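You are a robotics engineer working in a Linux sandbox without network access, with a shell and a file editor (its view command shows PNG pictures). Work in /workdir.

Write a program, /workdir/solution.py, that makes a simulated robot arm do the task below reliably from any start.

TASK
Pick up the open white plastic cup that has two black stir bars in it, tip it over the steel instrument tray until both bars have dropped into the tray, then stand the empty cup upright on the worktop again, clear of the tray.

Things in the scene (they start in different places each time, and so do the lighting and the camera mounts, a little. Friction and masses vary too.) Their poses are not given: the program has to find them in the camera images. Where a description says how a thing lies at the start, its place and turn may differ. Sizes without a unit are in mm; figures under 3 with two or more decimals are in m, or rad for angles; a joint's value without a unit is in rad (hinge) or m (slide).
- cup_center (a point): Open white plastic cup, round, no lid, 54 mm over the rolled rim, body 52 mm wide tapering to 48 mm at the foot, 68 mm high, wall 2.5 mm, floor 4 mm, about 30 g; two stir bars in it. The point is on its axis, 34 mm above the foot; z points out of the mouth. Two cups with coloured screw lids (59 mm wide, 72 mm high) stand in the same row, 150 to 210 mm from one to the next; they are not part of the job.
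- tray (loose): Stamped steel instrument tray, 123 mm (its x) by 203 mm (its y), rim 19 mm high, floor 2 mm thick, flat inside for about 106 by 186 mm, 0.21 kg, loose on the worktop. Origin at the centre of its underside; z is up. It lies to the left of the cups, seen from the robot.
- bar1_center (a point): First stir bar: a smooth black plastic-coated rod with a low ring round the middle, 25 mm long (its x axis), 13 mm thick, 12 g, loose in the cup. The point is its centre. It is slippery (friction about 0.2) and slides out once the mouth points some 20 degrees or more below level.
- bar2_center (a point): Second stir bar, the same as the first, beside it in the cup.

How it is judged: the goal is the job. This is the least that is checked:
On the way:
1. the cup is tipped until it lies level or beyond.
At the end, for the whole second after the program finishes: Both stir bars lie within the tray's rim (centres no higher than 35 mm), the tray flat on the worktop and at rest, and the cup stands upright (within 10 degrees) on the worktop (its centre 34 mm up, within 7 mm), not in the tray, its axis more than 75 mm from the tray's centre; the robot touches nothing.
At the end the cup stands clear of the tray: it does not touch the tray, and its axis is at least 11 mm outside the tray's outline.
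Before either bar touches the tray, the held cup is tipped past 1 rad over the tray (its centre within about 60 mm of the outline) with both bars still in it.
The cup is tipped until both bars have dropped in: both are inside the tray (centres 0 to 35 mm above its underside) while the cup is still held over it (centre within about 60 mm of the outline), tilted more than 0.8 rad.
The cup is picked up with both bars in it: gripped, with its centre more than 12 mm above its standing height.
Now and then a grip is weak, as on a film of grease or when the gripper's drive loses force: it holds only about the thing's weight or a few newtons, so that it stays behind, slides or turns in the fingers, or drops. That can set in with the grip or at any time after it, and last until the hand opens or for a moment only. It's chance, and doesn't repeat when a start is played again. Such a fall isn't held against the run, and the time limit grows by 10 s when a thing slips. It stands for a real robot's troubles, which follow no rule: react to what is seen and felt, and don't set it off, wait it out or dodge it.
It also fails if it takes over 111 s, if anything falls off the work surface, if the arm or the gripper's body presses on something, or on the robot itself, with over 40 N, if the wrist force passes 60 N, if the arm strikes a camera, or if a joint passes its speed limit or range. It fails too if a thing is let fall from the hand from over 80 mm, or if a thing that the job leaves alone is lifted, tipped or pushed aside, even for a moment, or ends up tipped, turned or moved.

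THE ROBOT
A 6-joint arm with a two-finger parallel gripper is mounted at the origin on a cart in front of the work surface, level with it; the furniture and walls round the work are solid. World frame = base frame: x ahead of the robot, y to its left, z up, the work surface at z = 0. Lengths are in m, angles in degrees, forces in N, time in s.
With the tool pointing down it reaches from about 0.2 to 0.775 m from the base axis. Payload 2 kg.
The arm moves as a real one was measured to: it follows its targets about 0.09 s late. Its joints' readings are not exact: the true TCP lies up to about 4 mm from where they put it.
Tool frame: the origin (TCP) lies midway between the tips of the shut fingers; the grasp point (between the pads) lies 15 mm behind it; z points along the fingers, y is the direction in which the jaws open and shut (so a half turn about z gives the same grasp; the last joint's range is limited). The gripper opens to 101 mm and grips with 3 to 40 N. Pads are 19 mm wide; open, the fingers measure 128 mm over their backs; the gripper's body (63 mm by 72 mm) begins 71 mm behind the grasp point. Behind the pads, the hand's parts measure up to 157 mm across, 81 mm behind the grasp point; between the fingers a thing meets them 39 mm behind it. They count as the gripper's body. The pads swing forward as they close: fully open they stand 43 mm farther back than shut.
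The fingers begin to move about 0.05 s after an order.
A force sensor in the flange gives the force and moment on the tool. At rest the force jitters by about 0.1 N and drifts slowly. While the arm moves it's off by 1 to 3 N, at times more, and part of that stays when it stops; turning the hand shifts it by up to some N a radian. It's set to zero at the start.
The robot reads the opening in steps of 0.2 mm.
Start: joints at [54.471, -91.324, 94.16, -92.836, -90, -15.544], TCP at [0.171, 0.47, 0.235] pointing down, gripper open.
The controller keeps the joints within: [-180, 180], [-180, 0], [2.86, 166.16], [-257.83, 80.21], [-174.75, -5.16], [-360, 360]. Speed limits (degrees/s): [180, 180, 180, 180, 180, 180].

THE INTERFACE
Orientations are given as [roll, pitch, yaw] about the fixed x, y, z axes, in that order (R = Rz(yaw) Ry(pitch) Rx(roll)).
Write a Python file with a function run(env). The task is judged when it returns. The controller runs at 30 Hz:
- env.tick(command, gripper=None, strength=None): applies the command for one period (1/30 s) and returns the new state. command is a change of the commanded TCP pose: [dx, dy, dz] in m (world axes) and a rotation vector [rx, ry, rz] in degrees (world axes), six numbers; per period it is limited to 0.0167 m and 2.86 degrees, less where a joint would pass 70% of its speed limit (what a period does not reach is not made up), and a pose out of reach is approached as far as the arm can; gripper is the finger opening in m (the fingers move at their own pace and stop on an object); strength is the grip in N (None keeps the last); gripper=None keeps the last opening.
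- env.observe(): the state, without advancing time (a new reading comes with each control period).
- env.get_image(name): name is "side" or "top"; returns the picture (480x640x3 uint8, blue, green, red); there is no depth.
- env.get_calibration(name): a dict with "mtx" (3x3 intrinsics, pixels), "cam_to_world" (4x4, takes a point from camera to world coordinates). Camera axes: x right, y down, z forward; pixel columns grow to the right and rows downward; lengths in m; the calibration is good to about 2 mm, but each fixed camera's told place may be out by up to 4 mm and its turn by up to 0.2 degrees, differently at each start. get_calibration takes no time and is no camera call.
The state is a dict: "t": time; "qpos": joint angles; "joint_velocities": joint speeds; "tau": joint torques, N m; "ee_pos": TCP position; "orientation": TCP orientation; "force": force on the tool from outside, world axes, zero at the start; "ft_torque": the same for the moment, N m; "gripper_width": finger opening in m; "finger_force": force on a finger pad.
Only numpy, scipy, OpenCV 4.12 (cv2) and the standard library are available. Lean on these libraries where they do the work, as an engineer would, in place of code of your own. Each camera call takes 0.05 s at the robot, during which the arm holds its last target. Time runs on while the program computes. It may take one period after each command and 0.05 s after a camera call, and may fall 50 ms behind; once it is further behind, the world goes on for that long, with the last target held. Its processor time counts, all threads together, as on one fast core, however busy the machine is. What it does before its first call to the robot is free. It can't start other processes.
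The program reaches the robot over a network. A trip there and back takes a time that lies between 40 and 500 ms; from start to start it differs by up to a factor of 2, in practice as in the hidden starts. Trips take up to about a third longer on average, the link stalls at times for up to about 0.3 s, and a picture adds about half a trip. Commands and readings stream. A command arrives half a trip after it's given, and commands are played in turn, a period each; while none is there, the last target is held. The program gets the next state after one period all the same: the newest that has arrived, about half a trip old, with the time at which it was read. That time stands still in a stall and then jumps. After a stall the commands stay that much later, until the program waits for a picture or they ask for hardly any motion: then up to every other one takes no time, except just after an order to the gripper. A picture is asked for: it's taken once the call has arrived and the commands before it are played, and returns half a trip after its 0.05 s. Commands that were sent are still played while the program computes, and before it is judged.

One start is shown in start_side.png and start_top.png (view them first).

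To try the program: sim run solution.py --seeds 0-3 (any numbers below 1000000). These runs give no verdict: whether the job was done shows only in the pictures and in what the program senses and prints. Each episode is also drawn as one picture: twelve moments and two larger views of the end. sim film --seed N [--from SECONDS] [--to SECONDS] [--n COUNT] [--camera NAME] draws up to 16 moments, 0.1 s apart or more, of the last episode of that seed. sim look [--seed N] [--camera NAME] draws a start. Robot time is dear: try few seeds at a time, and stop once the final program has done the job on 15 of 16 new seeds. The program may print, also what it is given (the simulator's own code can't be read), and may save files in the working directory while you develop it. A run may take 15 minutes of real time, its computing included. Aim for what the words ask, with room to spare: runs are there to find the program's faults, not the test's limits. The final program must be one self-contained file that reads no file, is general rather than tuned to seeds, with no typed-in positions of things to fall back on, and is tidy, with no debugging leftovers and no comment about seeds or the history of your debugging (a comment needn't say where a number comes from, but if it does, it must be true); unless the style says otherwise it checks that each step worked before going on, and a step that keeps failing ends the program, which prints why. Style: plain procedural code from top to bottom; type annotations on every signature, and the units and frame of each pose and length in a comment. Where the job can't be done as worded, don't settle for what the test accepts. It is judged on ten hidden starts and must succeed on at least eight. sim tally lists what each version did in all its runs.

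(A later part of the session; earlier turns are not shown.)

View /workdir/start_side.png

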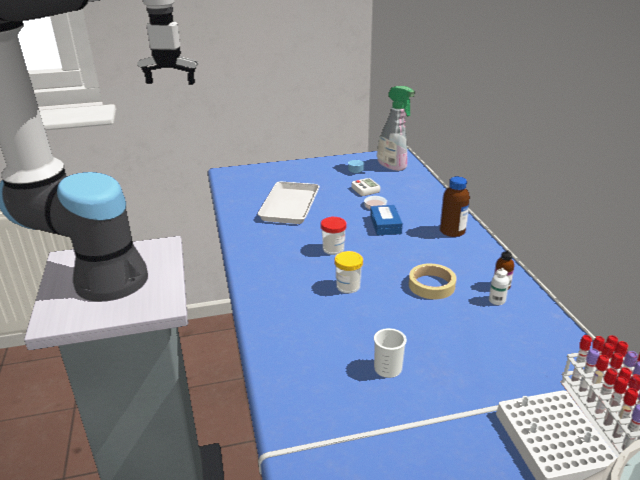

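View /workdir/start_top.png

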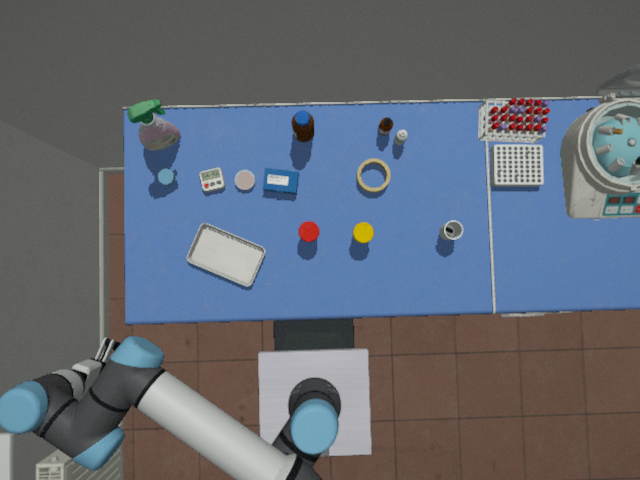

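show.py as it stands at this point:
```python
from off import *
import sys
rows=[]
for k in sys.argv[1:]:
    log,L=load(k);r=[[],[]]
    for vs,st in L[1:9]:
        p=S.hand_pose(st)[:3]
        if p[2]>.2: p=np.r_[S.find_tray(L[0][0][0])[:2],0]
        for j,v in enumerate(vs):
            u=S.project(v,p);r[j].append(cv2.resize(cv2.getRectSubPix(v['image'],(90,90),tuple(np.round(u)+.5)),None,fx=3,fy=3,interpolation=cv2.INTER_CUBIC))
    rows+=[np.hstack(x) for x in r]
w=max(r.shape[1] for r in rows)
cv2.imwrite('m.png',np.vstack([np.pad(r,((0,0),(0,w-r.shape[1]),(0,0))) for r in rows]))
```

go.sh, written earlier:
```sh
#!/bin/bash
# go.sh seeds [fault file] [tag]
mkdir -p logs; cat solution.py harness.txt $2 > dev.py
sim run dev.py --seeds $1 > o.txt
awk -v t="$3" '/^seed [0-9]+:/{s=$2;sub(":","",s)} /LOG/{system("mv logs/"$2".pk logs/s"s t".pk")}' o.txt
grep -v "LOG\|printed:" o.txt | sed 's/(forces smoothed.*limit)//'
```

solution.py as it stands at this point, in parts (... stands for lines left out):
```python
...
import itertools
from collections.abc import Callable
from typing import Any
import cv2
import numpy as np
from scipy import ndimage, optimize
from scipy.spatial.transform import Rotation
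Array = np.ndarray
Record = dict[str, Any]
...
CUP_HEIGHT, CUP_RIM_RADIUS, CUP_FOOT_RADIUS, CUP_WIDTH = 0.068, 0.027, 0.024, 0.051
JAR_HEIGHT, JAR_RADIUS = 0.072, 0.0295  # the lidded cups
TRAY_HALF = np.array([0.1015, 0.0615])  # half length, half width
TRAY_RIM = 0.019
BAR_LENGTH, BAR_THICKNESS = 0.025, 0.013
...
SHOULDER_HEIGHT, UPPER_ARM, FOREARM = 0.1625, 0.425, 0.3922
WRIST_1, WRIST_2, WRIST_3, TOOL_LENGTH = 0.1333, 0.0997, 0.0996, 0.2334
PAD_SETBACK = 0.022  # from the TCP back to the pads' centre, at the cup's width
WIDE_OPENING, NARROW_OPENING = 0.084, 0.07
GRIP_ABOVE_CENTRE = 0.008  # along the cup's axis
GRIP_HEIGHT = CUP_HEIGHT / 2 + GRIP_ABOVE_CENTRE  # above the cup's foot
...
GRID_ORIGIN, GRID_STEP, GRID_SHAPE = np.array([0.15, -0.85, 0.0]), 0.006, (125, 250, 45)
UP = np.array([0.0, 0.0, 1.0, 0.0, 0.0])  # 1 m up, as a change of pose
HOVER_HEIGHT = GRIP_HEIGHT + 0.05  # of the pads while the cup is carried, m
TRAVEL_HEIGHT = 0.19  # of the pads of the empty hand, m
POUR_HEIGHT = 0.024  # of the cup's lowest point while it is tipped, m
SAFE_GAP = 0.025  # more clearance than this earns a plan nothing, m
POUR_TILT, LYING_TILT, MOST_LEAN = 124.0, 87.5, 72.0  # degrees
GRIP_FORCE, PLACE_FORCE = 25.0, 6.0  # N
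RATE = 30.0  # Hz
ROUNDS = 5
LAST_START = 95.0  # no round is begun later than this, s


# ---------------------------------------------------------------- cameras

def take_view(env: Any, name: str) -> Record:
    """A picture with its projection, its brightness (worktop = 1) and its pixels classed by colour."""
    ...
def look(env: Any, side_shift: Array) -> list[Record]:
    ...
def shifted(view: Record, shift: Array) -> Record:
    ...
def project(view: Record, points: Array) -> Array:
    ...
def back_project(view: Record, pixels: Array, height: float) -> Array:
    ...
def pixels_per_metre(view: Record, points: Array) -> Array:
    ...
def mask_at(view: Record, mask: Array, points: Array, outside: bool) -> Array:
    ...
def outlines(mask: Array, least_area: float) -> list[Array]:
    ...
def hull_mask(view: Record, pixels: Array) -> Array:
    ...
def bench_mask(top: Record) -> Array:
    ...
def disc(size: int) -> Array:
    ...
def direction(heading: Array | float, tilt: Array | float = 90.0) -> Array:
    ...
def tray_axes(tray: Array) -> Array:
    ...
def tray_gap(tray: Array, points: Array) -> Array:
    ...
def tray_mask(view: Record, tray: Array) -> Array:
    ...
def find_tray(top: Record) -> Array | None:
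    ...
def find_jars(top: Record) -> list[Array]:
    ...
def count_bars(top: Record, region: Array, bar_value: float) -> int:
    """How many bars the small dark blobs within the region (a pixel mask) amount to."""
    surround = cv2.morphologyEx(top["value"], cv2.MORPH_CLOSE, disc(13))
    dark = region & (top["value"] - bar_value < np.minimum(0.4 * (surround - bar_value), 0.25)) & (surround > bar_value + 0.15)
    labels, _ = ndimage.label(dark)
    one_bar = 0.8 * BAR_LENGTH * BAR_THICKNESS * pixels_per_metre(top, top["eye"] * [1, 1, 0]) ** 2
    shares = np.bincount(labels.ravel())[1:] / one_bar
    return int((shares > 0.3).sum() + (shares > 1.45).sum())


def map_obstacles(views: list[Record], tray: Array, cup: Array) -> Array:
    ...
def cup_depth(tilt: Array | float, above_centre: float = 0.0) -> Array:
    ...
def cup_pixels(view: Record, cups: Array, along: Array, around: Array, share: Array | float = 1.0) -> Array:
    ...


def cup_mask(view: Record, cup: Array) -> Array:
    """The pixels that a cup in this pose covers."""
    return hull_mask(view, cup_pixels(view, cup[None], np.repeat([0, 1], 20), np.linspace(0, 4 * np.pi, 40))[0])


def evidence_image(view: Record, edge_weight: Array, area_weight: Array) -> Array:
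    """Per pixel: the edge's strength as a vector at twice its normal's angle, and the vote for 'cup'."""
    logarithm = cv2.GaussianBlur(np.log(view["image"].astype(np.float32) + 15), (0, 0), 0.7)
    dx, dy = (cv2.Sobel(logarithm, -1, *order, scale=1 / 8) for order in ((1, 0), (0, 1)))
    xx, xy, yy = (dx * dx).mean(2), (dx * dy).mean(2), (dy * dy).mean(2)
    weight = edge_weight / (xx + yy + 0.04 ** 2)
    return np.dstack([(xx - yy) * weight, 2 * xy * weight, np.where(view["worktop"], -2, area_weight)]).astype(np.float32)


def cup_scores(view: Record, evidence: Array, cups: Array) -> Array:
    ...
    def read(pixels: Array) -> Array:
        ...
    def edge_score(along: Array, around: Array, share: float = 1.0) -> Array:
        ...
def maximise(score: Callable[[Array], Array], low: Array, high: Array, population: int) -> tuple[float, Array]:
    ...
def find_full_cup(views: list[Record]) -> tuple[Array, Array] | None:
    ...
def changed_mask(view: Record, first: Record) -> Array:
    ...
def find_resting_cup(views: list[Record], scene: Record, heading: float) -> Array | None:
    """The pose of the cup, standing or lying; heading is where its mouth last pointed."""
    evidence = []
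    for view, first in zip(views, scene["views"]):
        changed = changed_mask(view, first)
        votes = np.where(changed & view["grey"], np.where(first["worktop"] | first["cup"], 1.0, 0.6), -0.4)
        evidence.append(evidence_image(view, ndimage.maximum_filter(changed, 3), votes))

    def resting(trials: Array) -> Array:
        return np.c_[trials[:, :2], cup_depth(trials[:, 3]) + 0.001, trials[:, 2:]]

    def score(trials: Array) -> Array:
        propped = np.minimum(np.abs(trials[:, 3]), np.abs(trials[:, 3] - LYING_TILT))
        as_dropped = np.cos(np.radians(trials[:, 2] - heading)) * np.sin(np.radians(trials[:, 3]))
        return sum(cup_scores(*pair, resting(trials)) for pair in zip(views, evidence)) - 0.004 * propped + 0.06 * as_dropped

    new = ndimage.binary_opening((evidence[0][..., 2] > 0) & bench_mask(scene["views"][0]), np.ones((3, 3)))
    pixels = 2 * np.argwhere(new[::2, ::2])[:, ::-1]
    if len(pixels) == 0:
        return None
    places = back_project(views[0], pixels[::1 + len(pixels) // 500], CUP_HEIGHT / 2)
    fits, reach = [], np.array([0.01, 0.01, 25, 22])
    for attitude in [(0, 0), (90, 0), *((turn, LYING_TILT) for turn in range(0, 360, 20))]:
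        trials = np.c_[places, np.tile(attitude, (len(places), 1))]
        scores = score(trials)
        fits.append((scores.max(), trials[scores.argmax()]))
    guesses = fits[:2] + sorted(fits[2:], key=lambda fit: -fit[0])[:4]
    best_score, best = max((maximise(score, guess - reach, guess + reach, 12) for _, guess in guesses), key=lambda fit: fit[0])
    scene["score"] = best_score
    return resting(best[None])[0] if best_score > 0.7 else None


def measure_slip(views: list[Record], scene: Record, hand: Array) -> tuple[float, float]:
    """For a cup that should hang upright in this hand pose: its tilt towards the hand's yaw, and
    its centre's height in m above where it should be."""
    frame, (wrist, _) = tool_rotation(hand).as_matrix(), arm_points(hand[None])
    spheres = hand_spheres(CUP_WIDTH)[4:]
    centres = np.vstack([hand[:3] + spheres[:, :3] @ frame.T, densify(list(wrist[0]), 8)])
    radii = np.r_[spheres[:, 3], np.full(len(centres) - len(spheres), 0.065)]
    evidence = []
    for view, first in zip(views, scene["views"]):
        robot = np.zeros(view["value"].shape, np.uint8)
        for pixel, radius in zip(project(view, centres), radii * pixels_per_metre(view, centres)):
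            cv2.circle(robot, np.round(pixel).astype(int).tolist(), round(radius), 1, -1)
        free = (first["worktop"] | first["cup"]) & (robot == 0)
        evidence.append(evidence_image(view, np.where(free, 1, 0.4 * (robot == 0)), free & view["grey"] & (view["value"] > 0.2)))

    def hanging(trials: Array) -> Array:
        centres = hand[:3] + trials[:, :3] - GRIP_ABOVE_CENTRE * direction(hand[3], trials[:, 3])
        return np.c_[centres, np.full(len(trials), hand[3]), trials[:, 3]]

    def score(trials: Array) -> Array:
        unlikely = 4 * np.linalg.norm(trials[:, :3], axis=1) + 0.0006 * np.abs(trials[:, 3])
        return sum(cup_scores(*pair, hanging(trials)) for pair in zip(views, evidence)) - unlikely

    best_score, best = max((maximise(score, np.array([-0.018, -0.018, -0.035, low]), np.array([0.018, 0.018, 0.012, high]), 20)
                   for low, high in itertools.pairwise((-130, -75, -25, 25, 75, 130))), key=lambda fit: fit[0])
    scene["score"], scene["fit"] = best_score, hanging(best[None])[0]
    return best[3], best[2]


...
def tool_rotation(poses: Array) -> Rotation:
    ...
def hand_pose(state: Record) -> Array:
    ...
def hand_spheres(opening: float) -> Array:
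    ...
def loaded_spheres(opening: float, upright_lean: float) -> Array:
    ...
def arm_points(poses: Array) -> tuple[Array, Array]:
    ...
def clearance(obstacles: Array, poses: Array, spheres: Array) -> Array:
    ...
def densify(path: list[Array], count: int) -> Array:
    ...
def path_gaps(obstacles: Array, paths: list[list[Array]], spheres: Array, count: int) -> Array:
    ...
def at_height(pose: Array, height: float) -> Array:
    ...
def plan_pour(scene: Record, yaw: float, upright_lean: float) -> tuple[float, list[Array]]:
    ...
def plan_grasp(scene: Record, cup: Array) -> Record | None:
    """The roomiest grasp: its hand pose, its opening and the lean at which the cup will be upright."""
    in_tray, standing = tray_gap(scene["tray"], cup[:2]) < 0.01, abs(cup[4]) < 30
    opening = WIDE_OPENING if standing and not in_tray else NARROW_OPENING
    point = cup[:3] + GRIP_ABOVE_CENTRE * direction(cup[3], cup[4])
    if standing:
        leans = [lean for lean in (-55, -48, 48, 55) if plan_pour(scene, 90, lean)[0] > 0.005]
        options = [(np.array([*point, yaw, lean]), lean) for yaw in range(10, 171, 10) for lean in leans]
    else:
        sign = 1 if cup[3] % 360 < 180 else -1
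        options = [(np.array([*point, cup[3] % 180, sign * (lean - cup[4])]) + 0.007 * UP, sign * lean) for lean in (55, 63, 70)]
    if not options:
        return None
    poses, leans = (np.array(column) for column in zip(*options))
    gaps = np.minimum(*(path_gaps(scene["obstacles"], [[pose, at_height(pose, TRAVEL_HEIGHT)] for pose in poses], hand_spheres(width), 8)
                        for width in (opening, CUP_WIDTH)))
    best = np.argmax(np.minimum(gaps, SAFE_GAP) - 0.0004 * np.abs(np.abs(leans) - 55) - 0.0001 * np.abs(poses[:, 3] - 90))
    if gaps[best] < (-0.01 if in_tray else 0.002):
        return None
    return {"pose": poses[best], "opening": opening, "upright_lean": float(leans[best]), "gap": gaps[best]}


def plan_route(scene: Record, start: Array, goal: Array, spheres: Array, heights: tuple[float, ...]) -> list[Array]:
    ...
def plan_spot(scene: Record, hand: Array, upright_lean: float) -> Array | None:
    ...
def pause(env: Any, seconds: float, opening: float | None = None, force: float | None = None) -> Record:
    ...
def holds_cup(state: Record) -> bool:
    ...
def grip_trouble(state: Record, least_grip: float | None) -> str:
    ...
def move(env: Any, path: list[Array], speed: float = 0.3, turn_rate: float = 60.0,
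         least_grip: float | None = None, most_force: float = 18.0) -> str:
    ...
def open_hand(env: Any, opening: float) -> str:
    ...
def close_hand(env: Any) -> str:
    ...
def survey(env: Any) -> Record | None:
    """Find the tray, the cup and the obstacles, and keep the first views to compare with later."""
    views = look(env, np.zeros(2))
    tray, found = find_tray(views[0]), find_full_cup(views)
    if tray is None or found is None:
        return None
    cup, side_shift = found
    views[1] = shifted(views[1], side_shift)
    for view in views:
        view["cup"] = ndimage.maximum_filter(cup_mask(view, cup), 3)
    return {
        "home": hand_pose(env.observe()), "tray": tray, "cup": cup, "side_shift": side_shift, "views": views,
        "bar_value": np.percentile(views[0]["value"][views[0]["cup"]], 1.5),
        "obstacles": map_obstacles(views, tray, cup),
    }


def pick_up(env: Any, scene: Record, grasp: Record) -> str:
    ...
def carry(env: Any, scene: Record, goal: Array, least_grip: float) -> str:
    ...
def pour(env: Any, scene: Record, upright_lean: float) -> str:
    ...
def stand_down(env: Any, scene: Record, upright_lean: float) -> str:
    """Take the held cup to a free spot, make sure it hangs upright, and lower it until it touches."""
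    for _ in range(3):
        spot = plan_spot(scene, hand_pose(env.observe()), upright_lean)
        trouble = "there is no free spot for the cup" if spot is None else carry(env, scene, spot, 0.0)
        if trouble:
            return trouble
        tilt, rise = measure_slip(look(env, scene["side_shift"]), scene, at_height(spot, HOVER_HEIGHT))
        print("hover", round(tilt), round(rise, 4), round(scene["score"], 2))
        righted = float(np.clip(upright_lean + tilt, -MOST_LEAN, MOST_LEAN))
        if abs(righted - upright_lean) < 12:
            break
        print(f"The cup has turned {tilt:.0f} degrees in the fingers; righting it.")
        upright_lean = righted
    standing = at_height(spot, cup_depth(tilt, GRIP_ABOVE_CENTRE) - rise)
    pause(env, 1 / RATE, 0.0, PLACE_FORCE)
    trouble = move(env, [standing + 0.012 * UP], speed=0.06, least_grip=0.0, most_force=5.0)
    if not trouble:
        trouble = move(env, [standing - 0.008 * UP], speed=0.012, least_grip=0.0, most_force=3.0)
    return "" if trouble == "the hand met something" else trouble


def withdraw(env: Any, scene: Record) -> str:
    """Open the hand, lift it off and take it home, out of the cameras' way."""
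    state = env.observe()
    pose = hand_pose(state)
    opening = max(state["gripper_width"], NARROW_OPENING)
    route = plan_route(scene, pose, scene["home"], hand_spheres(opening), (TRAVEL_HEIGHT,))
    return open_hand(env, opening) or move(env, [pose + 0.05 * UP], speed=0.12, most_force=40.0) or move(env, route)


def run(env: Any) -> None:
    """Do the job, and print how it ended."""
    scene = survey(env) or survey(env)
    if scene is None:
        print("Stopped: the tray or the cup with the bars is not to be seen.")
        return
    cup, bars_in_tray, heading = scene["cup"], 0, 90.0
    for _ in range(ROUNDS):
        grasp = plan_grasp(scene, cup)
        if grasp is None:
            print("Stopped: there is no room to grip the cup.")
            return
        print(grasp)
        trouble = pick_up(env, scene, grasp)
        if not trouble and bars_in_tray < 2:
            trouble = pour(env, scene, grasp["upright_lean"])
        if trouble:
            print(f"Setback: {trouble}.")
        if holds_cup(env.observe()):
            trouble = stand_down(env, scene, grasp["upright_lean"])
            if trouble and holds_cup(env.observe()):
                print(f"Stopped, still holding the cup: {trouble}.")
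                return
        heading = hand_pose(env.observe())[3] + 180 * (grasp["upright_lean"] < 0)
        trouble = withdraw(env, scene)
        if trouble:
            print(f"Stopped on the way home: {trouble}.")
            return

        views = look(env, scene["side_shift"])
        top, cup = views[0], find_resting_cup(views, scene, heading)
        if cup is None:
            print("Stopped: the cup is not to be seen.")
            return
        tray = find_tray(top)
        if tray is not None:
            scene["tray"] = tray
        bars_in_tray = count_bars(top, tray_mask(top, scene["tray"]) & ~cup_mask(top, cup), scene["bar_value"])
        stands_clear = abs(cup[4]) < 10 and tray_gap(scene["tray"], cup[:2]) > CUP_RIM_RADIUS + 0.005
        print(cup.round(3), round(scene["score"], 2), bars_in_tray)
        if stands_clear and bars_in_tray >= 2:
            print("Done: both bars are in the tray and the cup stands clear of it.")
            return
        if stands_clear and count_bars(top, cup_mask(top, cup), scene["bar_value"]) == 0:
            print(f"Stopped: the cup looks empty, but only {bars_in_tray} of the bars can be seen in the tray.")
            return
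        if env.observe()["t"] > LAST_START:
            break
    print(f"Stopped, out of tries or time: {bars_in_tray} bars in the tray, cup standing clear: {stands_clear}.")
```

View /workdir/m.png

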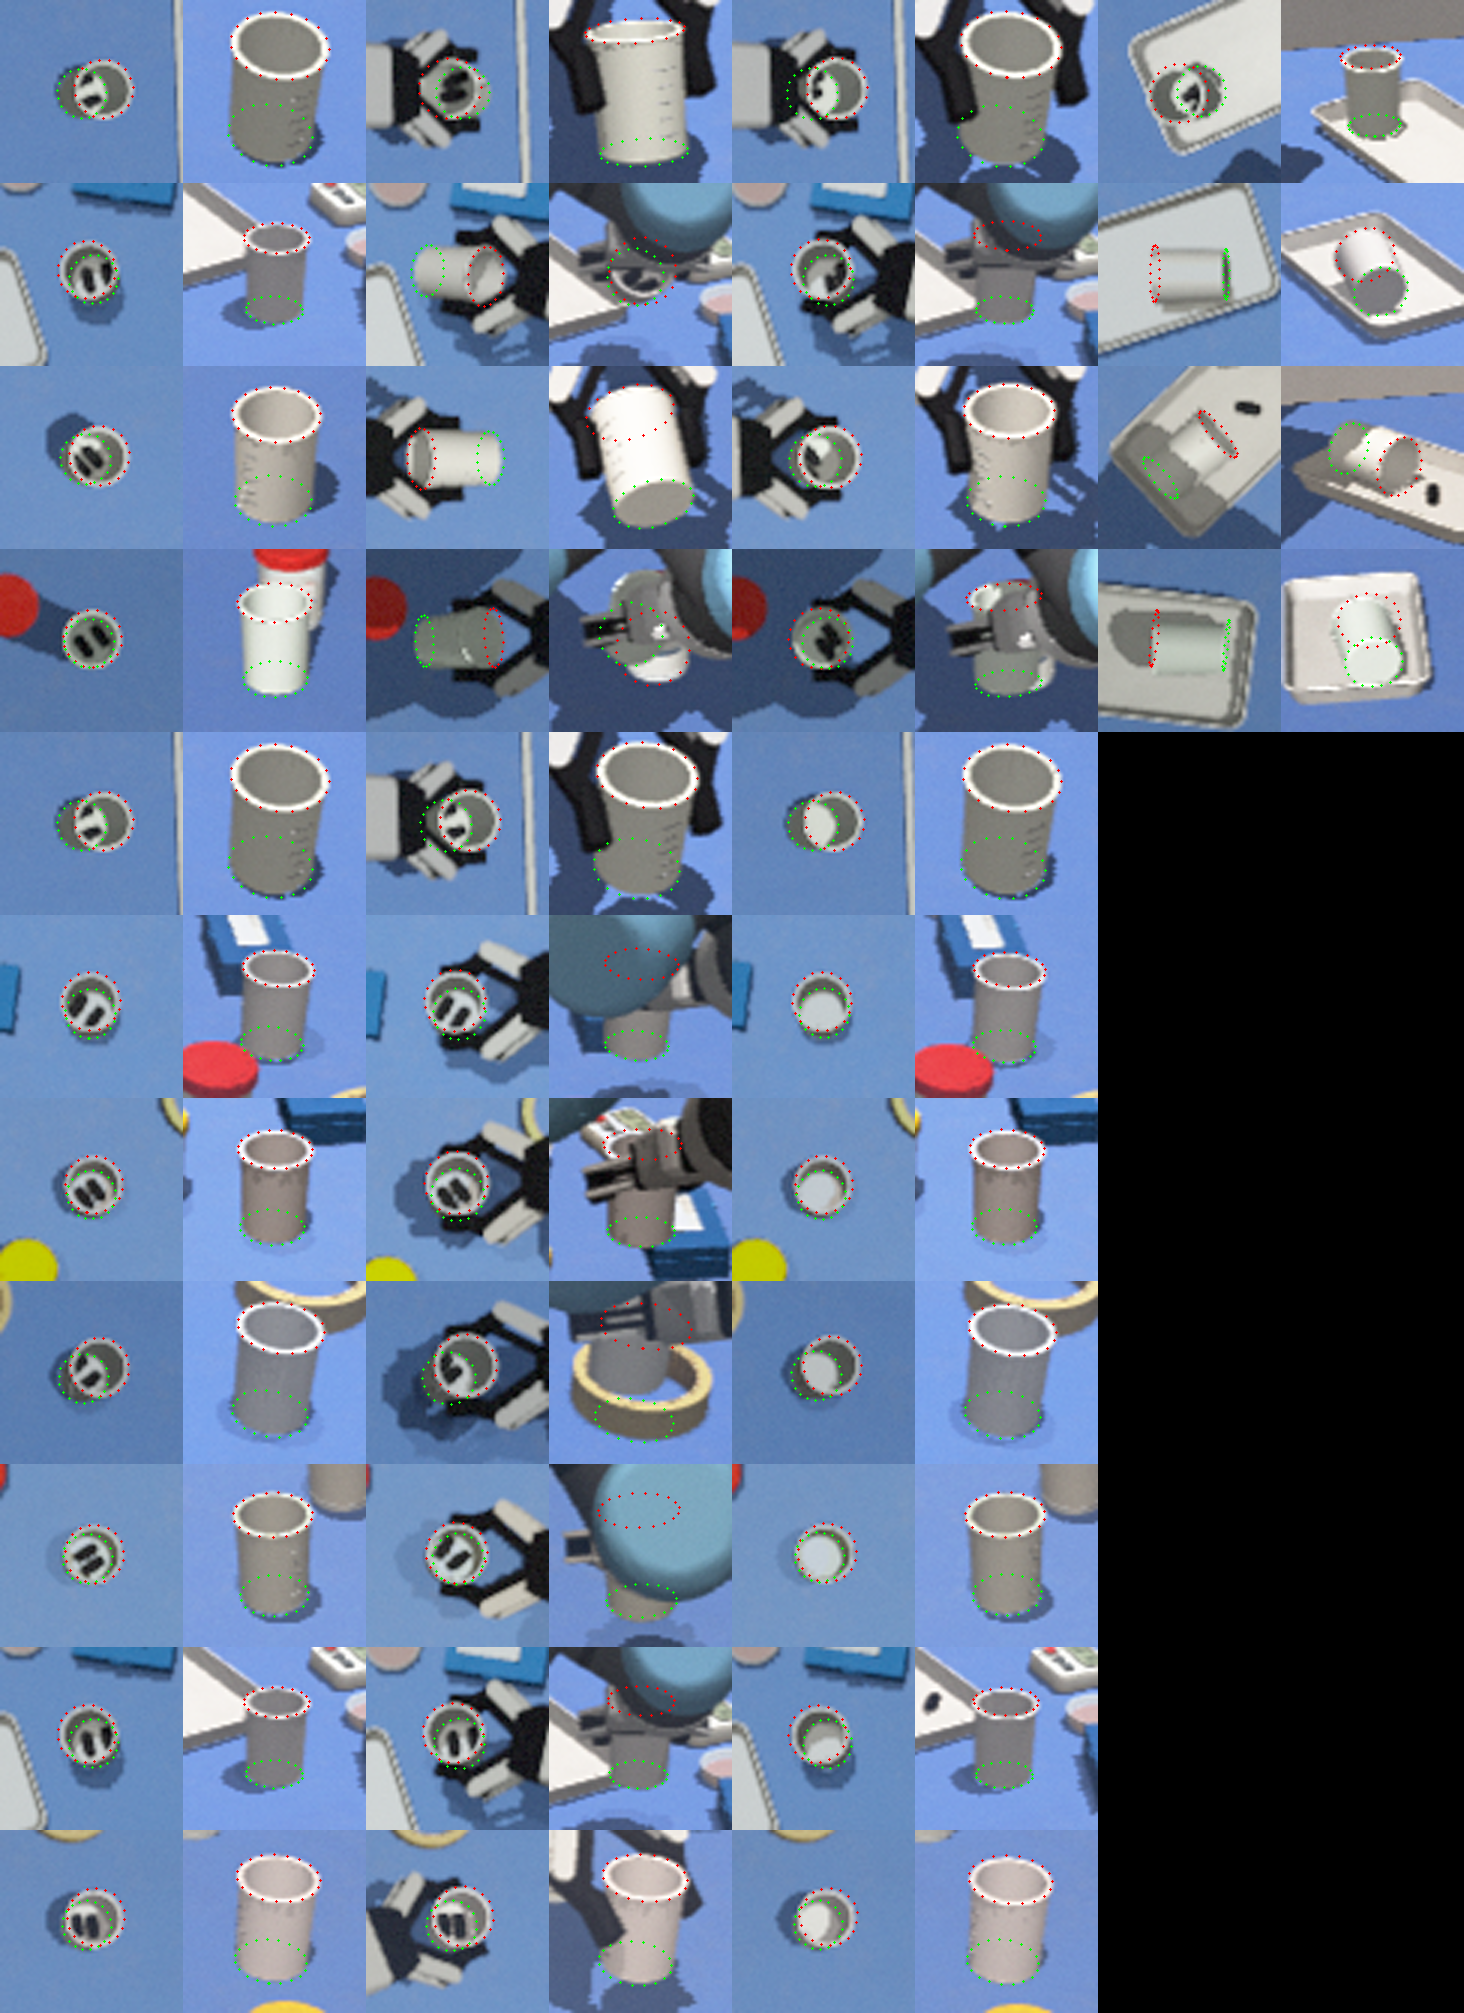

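```bash
cd /workdir; python3 - <<'E'
s=open('solution.py').read()
def rep(a,b):
    global s
    assert s.count(a)==1,a
    s=s.replace(a,b)
rep('''def evidence_image(view: Record, edge_weight: Array, area_weight: Array) -> Array:''','''def evidence_image(view: Record, edge_weight: Array | float, area_weight: Array) -> Array:''')
rep('''np.where(free, 1, 0.4 * (robot == 0)), free''','''(robot == 0) * first["plain"], free''')
rep('''evidence_image(view, ndimage.maximum_filter(changed, 3), votes)''','''evidence_image(view, ndimage.maximum_filter(changed, 3) * np.maximum(first["plain"], 0.4), votes)''')
rep('''        view["cup"] = ndimage.maximum_filter(cup_mask(view, cup), 3)
''','''        view["cup"] = ndimage.maximum_filter(cup_mask(view, cup), 3)
        edges = np.linalg.norm(evidence_image(view, ~view["cup"], view["grey"])[..., :2], axis=-1)
        view["plain"] = 1 - edges
''')
rep('''    best = np.argmax(np.minimum(gaps, SAFE_GAP) - 0.0004 * np.abs(np.abs(leans) - 55) - 0.0001 * np.abs(poses[:, 3] - 90))
''','''    hides_cup = np.sign(leans) * (direction(poses[:, 3]) @ (point - scene["views"][1]["eye"])) > 0
    costs = 0.0004 * np.abs(np.abs(leans) - 55) + 0.0001 * np.abs(poses[:, 3] - 90) + 0.006 * hides_cup
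    best = np.argmax(np.minimum(gaps, SAFE_GAP) - costs)
''')
rep('''    standing = at_height(spot, cup_depth(tilt, GRIP_ABOVE_CENTRE) - rise)
''','''    height = cup_depth(tilt, GRIP_ABOVE_CENTRE)
    highest, lowest = at_height(spot, height + max(-rise, 0) + 0.01), at_height(spot, height - max(rise, 0) - 0.008)
''')
rep("[standing + 0.012 * UP], speed=0.06, least_grip=0.0, most_force=5.0","[highest], speed=0.06, least_grip=0.0, most_force=8.0")
rep("[standing - 0.008 * UP]","[lowest]")
rep('''max(state["gripper_width"], NARROW_OPENING)''','''min(state["gripper_width"] + 0.022, WIDE_OPENING)''')
rep('''        if stands_clear and count_bars(top, cup_mask(top, cup), scene["bar_value"]) == 0:
            print(f"Stopped: the cup looks empty, but only {bars_in_tray} of the bars can be seen in the tray.")
            return
''','''        if stands_clear and full_pours == 2:
            print(f"Stopped: the cup has been tipped out twice, but {bars_in_tray} bars can be seen in the tray.")
            return
''')
rep('''cup, bars_in_tray, heading = scene["cup"], 0, 90.0''','''cup, bars_in_tray, full_pours = scene["cup"], 0, 0''')
rep('''            trouble = pour(env, scene, grasp["upright_lean"])
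''','''            trouble = pour(env, scene, grasp["upright_lean"])
            full_pours += not trouble
''')
rep("LAST_START = 95.0","LAST_START = 90.0")
rep("    return int((shares","    print('shares', shares.round(2))\n    return int((shares")
open('solution.py','w').write(s)
E
export OMP_NUM_THREADS=1 OPENBLAS_NUM_THREADS=1; python3 t.py 3c 9c 14c 20c 3 4 5 7 8 9 10 | grep -v "^shares \[\]"; ./go.sh 6-6; ./go.sh 11-12;  python3 show.py 6 11 12
```

View /workdir/m.png

```text
shares [0.26 0.49]
3c [ 0.47  -0.441  0.034  0.     0.   ] [-0.535 -0.331] 0.07 t 0.93 in cup 1
   hand [  0.469  -0.441   0.092  90.026 -54.971] [27.575 -0.002] 1.69 t 0.50
   hand [  0.469  -0.441   0.092  90.015 -54.99 ] [ 2.961 -0.001] 1.85 t 0.51
shares [0.62 0.03]
   rest [ 0.366  0.331  0.037 66.254 -5.634] 1.40 t 0.63 bars 0 in cup 1
shares [0.59 0.65]
9c [0.544 0.113 0.034 0.    0.   ] [-4.256  0.382] 0.01 t 0.94 in cup 2
   hand [ 0.544  0.111  0.092 79.994 54.995] [-58.125  -0.005] 0.86 t 0.53
   hand [ 0.543  0.111  0.092 80.001 54.986] [0.492 0.001] 0.99 t 0.53
   rest [ 0.475  0.24   0.027 90.705 87.712] 1.10 t 0.61 bars 0 in cup 0
shares [0.72 0.03 0.44]
14c [ 0.42  -0.278  0.034  0.     0.   ] [-0.257  2.784] 0.03 t 0.81 in cup 2
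   hand [  0.419  -0.278   0.092  90.013 -54.978] [73.796  0.004] 1.94 t 0.49
   hand [  0.419  -0.278   0.092  90.03  -54.977] [-0.375  0.   ] 2.15 t 0.49
shares [0.75 0.78]
   rest [  0.392   0.36    0.027 304.792  86.335] 1.16 t 0.60 bars 2 in cup 0
shares [0.65 0.78]
20c [ 0.473 -0.076  0.034  0.     0.   ] [-0.168  0.338] -0.12 t 0.89 in cup 2
   hand [ 0.474 -0.076  0.092 90.006 55.009] [-67.543  -0.014] 0.89 t 0.48
   hand [ 0.473 -0.076  0.092 90.006 55.   ] [9.169 0.001] 0.87 t 0.48
   rest [ 0.387  0.175  0.027 83.544 88.183] 0.94 t 0.61 bars 0 in cup 0
shares [0.26 0.49]
3 [ 0.47  -0.441  0.034  0.     0.   ] [-0.535 -0.331] 0.07 t 0.76 in cup 1
   hand [  0.469  -0.441   0.092  90.034 -54.974] [-0.963  0.   ] 1.91 t 0.49
shares [0.75 0.75]
   rest [  0.47   -0.442   0.035 102.671   0.456] 2.32 t 0.59 bars 2 in cup 0
shares [0.97 0.63 0.03]
4 [ 0.621 -0.038  0.034  0.     0.   ] [1.064 0.586] 0.08 t 0.75 in cup 2
   hand [ 0.62  -0.037  0.092 89.983 55.004] [3.84  0.002] 0.76 t 0.48
shares [0.78 0.75]
shares [0.03 0.03]
   rest [ 0.618 -0.038  0.035 69.081 -0.592] 1.98 t 0.59 bars 2 in cup 0
shares [0.03 0.72 0.62]
5 [ 0.559 -0.071  0.034  0.     0.   ] [-0.889 -0.963] 0.08 t 0.54 in cup 2
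   hand [ 0.559 -0.07   0.152 90.009 55.002] [-0.966  0.001] 0.93 t 0.46
shares [0.69 0.69]
   rest [ 0.558 -0.071  0.035  3.962 -0.042] 2.06 t 0.56 bars 2 in cup 0
shares [0.35 0.03 0.13 0.53 0.03 0.09 0.03 0.06 0.03 0.03 0.03]
7 [ 0.585 -0.31   0.034  0.     0.   ] [-2.244  0.144] 0.11 t 0.80 in cup 2
   hand [ 0.586 -0.31   0.152 90.    55.008] [-1.725 -0.026] 0.87 t 0.46
shares [0.78 0.82]
shares [0.03 0.06 0.03 0.38 0.03 0.06 0.03]
   rest [ 0.587 -0.31   0.035 14.918 -1.11 ] 2.18 t 0.57 bars 2 in cup 1
shares [0.68 0.71]
8 [ 0.444 -0.144  0.034  0.     0.   ] [1.13  1.455] 0.07 t 0.98 in cup 2
   hand [ 0.443 -0.143  0.092 80.002 54.998] [-1.107  0.001] 0.64 t 0.47
shares [0.68 0.74]
   rest [ 0.445 -0.142  0.035 69.201 -0.341] 2.04 t 0.57 bars 2 in cup 0
shares [0.59 0.65]
9 [0.544 0.113 0.034 0.    0.   ] [-4.256  0.382] 0.01 t 0.81 in cup 2
   hand [ 0.543  0.111  0.092 80.025 54.98 ] [-1.657  0.003] 0.95 t 0.47
shares [0.68 0.78]
   rest [ 0.552  0.113  0.035  9.189 -0.561] 1.89 t 0.56 bars 2 in cup 0
shares [1.48]
10 [ 0.525 -0.201  0.034  0.     0.   ] [-2.111 -1.629] 0.12 t 0.85 in cup 2
   hand [  0.524  -0.199   0.092 110.042 -54.962] [-1.64  0.  ] 1.84 t 0.47
shares [0.63 0.69]
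   rest [ 0.525 -0.2    0.035 66.418 -0.992] 2.10 t 0.57 bars 2 in cup 0
seed 6: ran (45.38 s, 2.83 s of it while the program computed)
  peaks : {'wrist_N': 11.96, 'joint_speed': 0.56}
    {'pose': array([ 5.42917691e-01, -2.23273166e-01,  4.20000000e-02,  1.30000000e+02,
           -5.50000000e+01]), 'opening': 0.084, 'upright_lean': -55.0, 'gap': np.float64(0.025307239402968886)}
    lift 2 0.0011 1.7
    hover -5 -0.0031 1.51
    shares [0.1  0.1  0.03 0.13 0.07 0.07 0.03 0.1  0.07 0.82 0.03 0.88 0.03]
    [ 0.459  0.376  0.035 23.437 -1.182] 1.86 2
    Done: both bars are in the tray and the cup stands clear of it.
seed 6 drawn, picture: /workdir/pics/film_24_6.png
1 run
seed 11: ran (31.49 s, 1.62 s of it while the program computed)
  peaks : {'wrist_N': 2.14, 'joint_speed': 0.42}
    {'pose': array([ 5.06475885e-01, -3.99055786e-01,  4.20000000e-02,  9.00000000e+01,
           -5.50000000e+01]), 'opening': 0.084, 'upright_lean': -55.0, 'gap': np.float64(0.027631690428869315)}
    lift -1 -0.0002 1.87
    Stopped, still holding the cup: there is no clear path.
seed 12: ran (39.48 s, 2.68 s of it while the program computed)
  peaks : {'wrist_N': 9.39, 'joint_speed': 0.66}
    {'pose': array([ 5.81515212e-01, -2.42103284e-02,  4.20000000e-02,  1.30000000e+02,
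            5.50000000e+01]), 'opening': 0.084, 'upright_lean': 55.0, 'gap': np.float64(0.01876227903086629)}
    lift 0 -0.0 1.31
    hover -2 0.0015 1.27
    shares [0.72 0.69]
    [ 3.8400e-01  3.0300e-01  3.5000e-02  7.4139e+01 -7.5800e-01] 2.11 2
    Done: both bars are in the tray and the cup stands clear of it.
seed 11 drawn, picture: /workdir/pics/film_26_11.png
seed 12 drawn, picture: /workdir/pics/film_26_12.png
2 run
```

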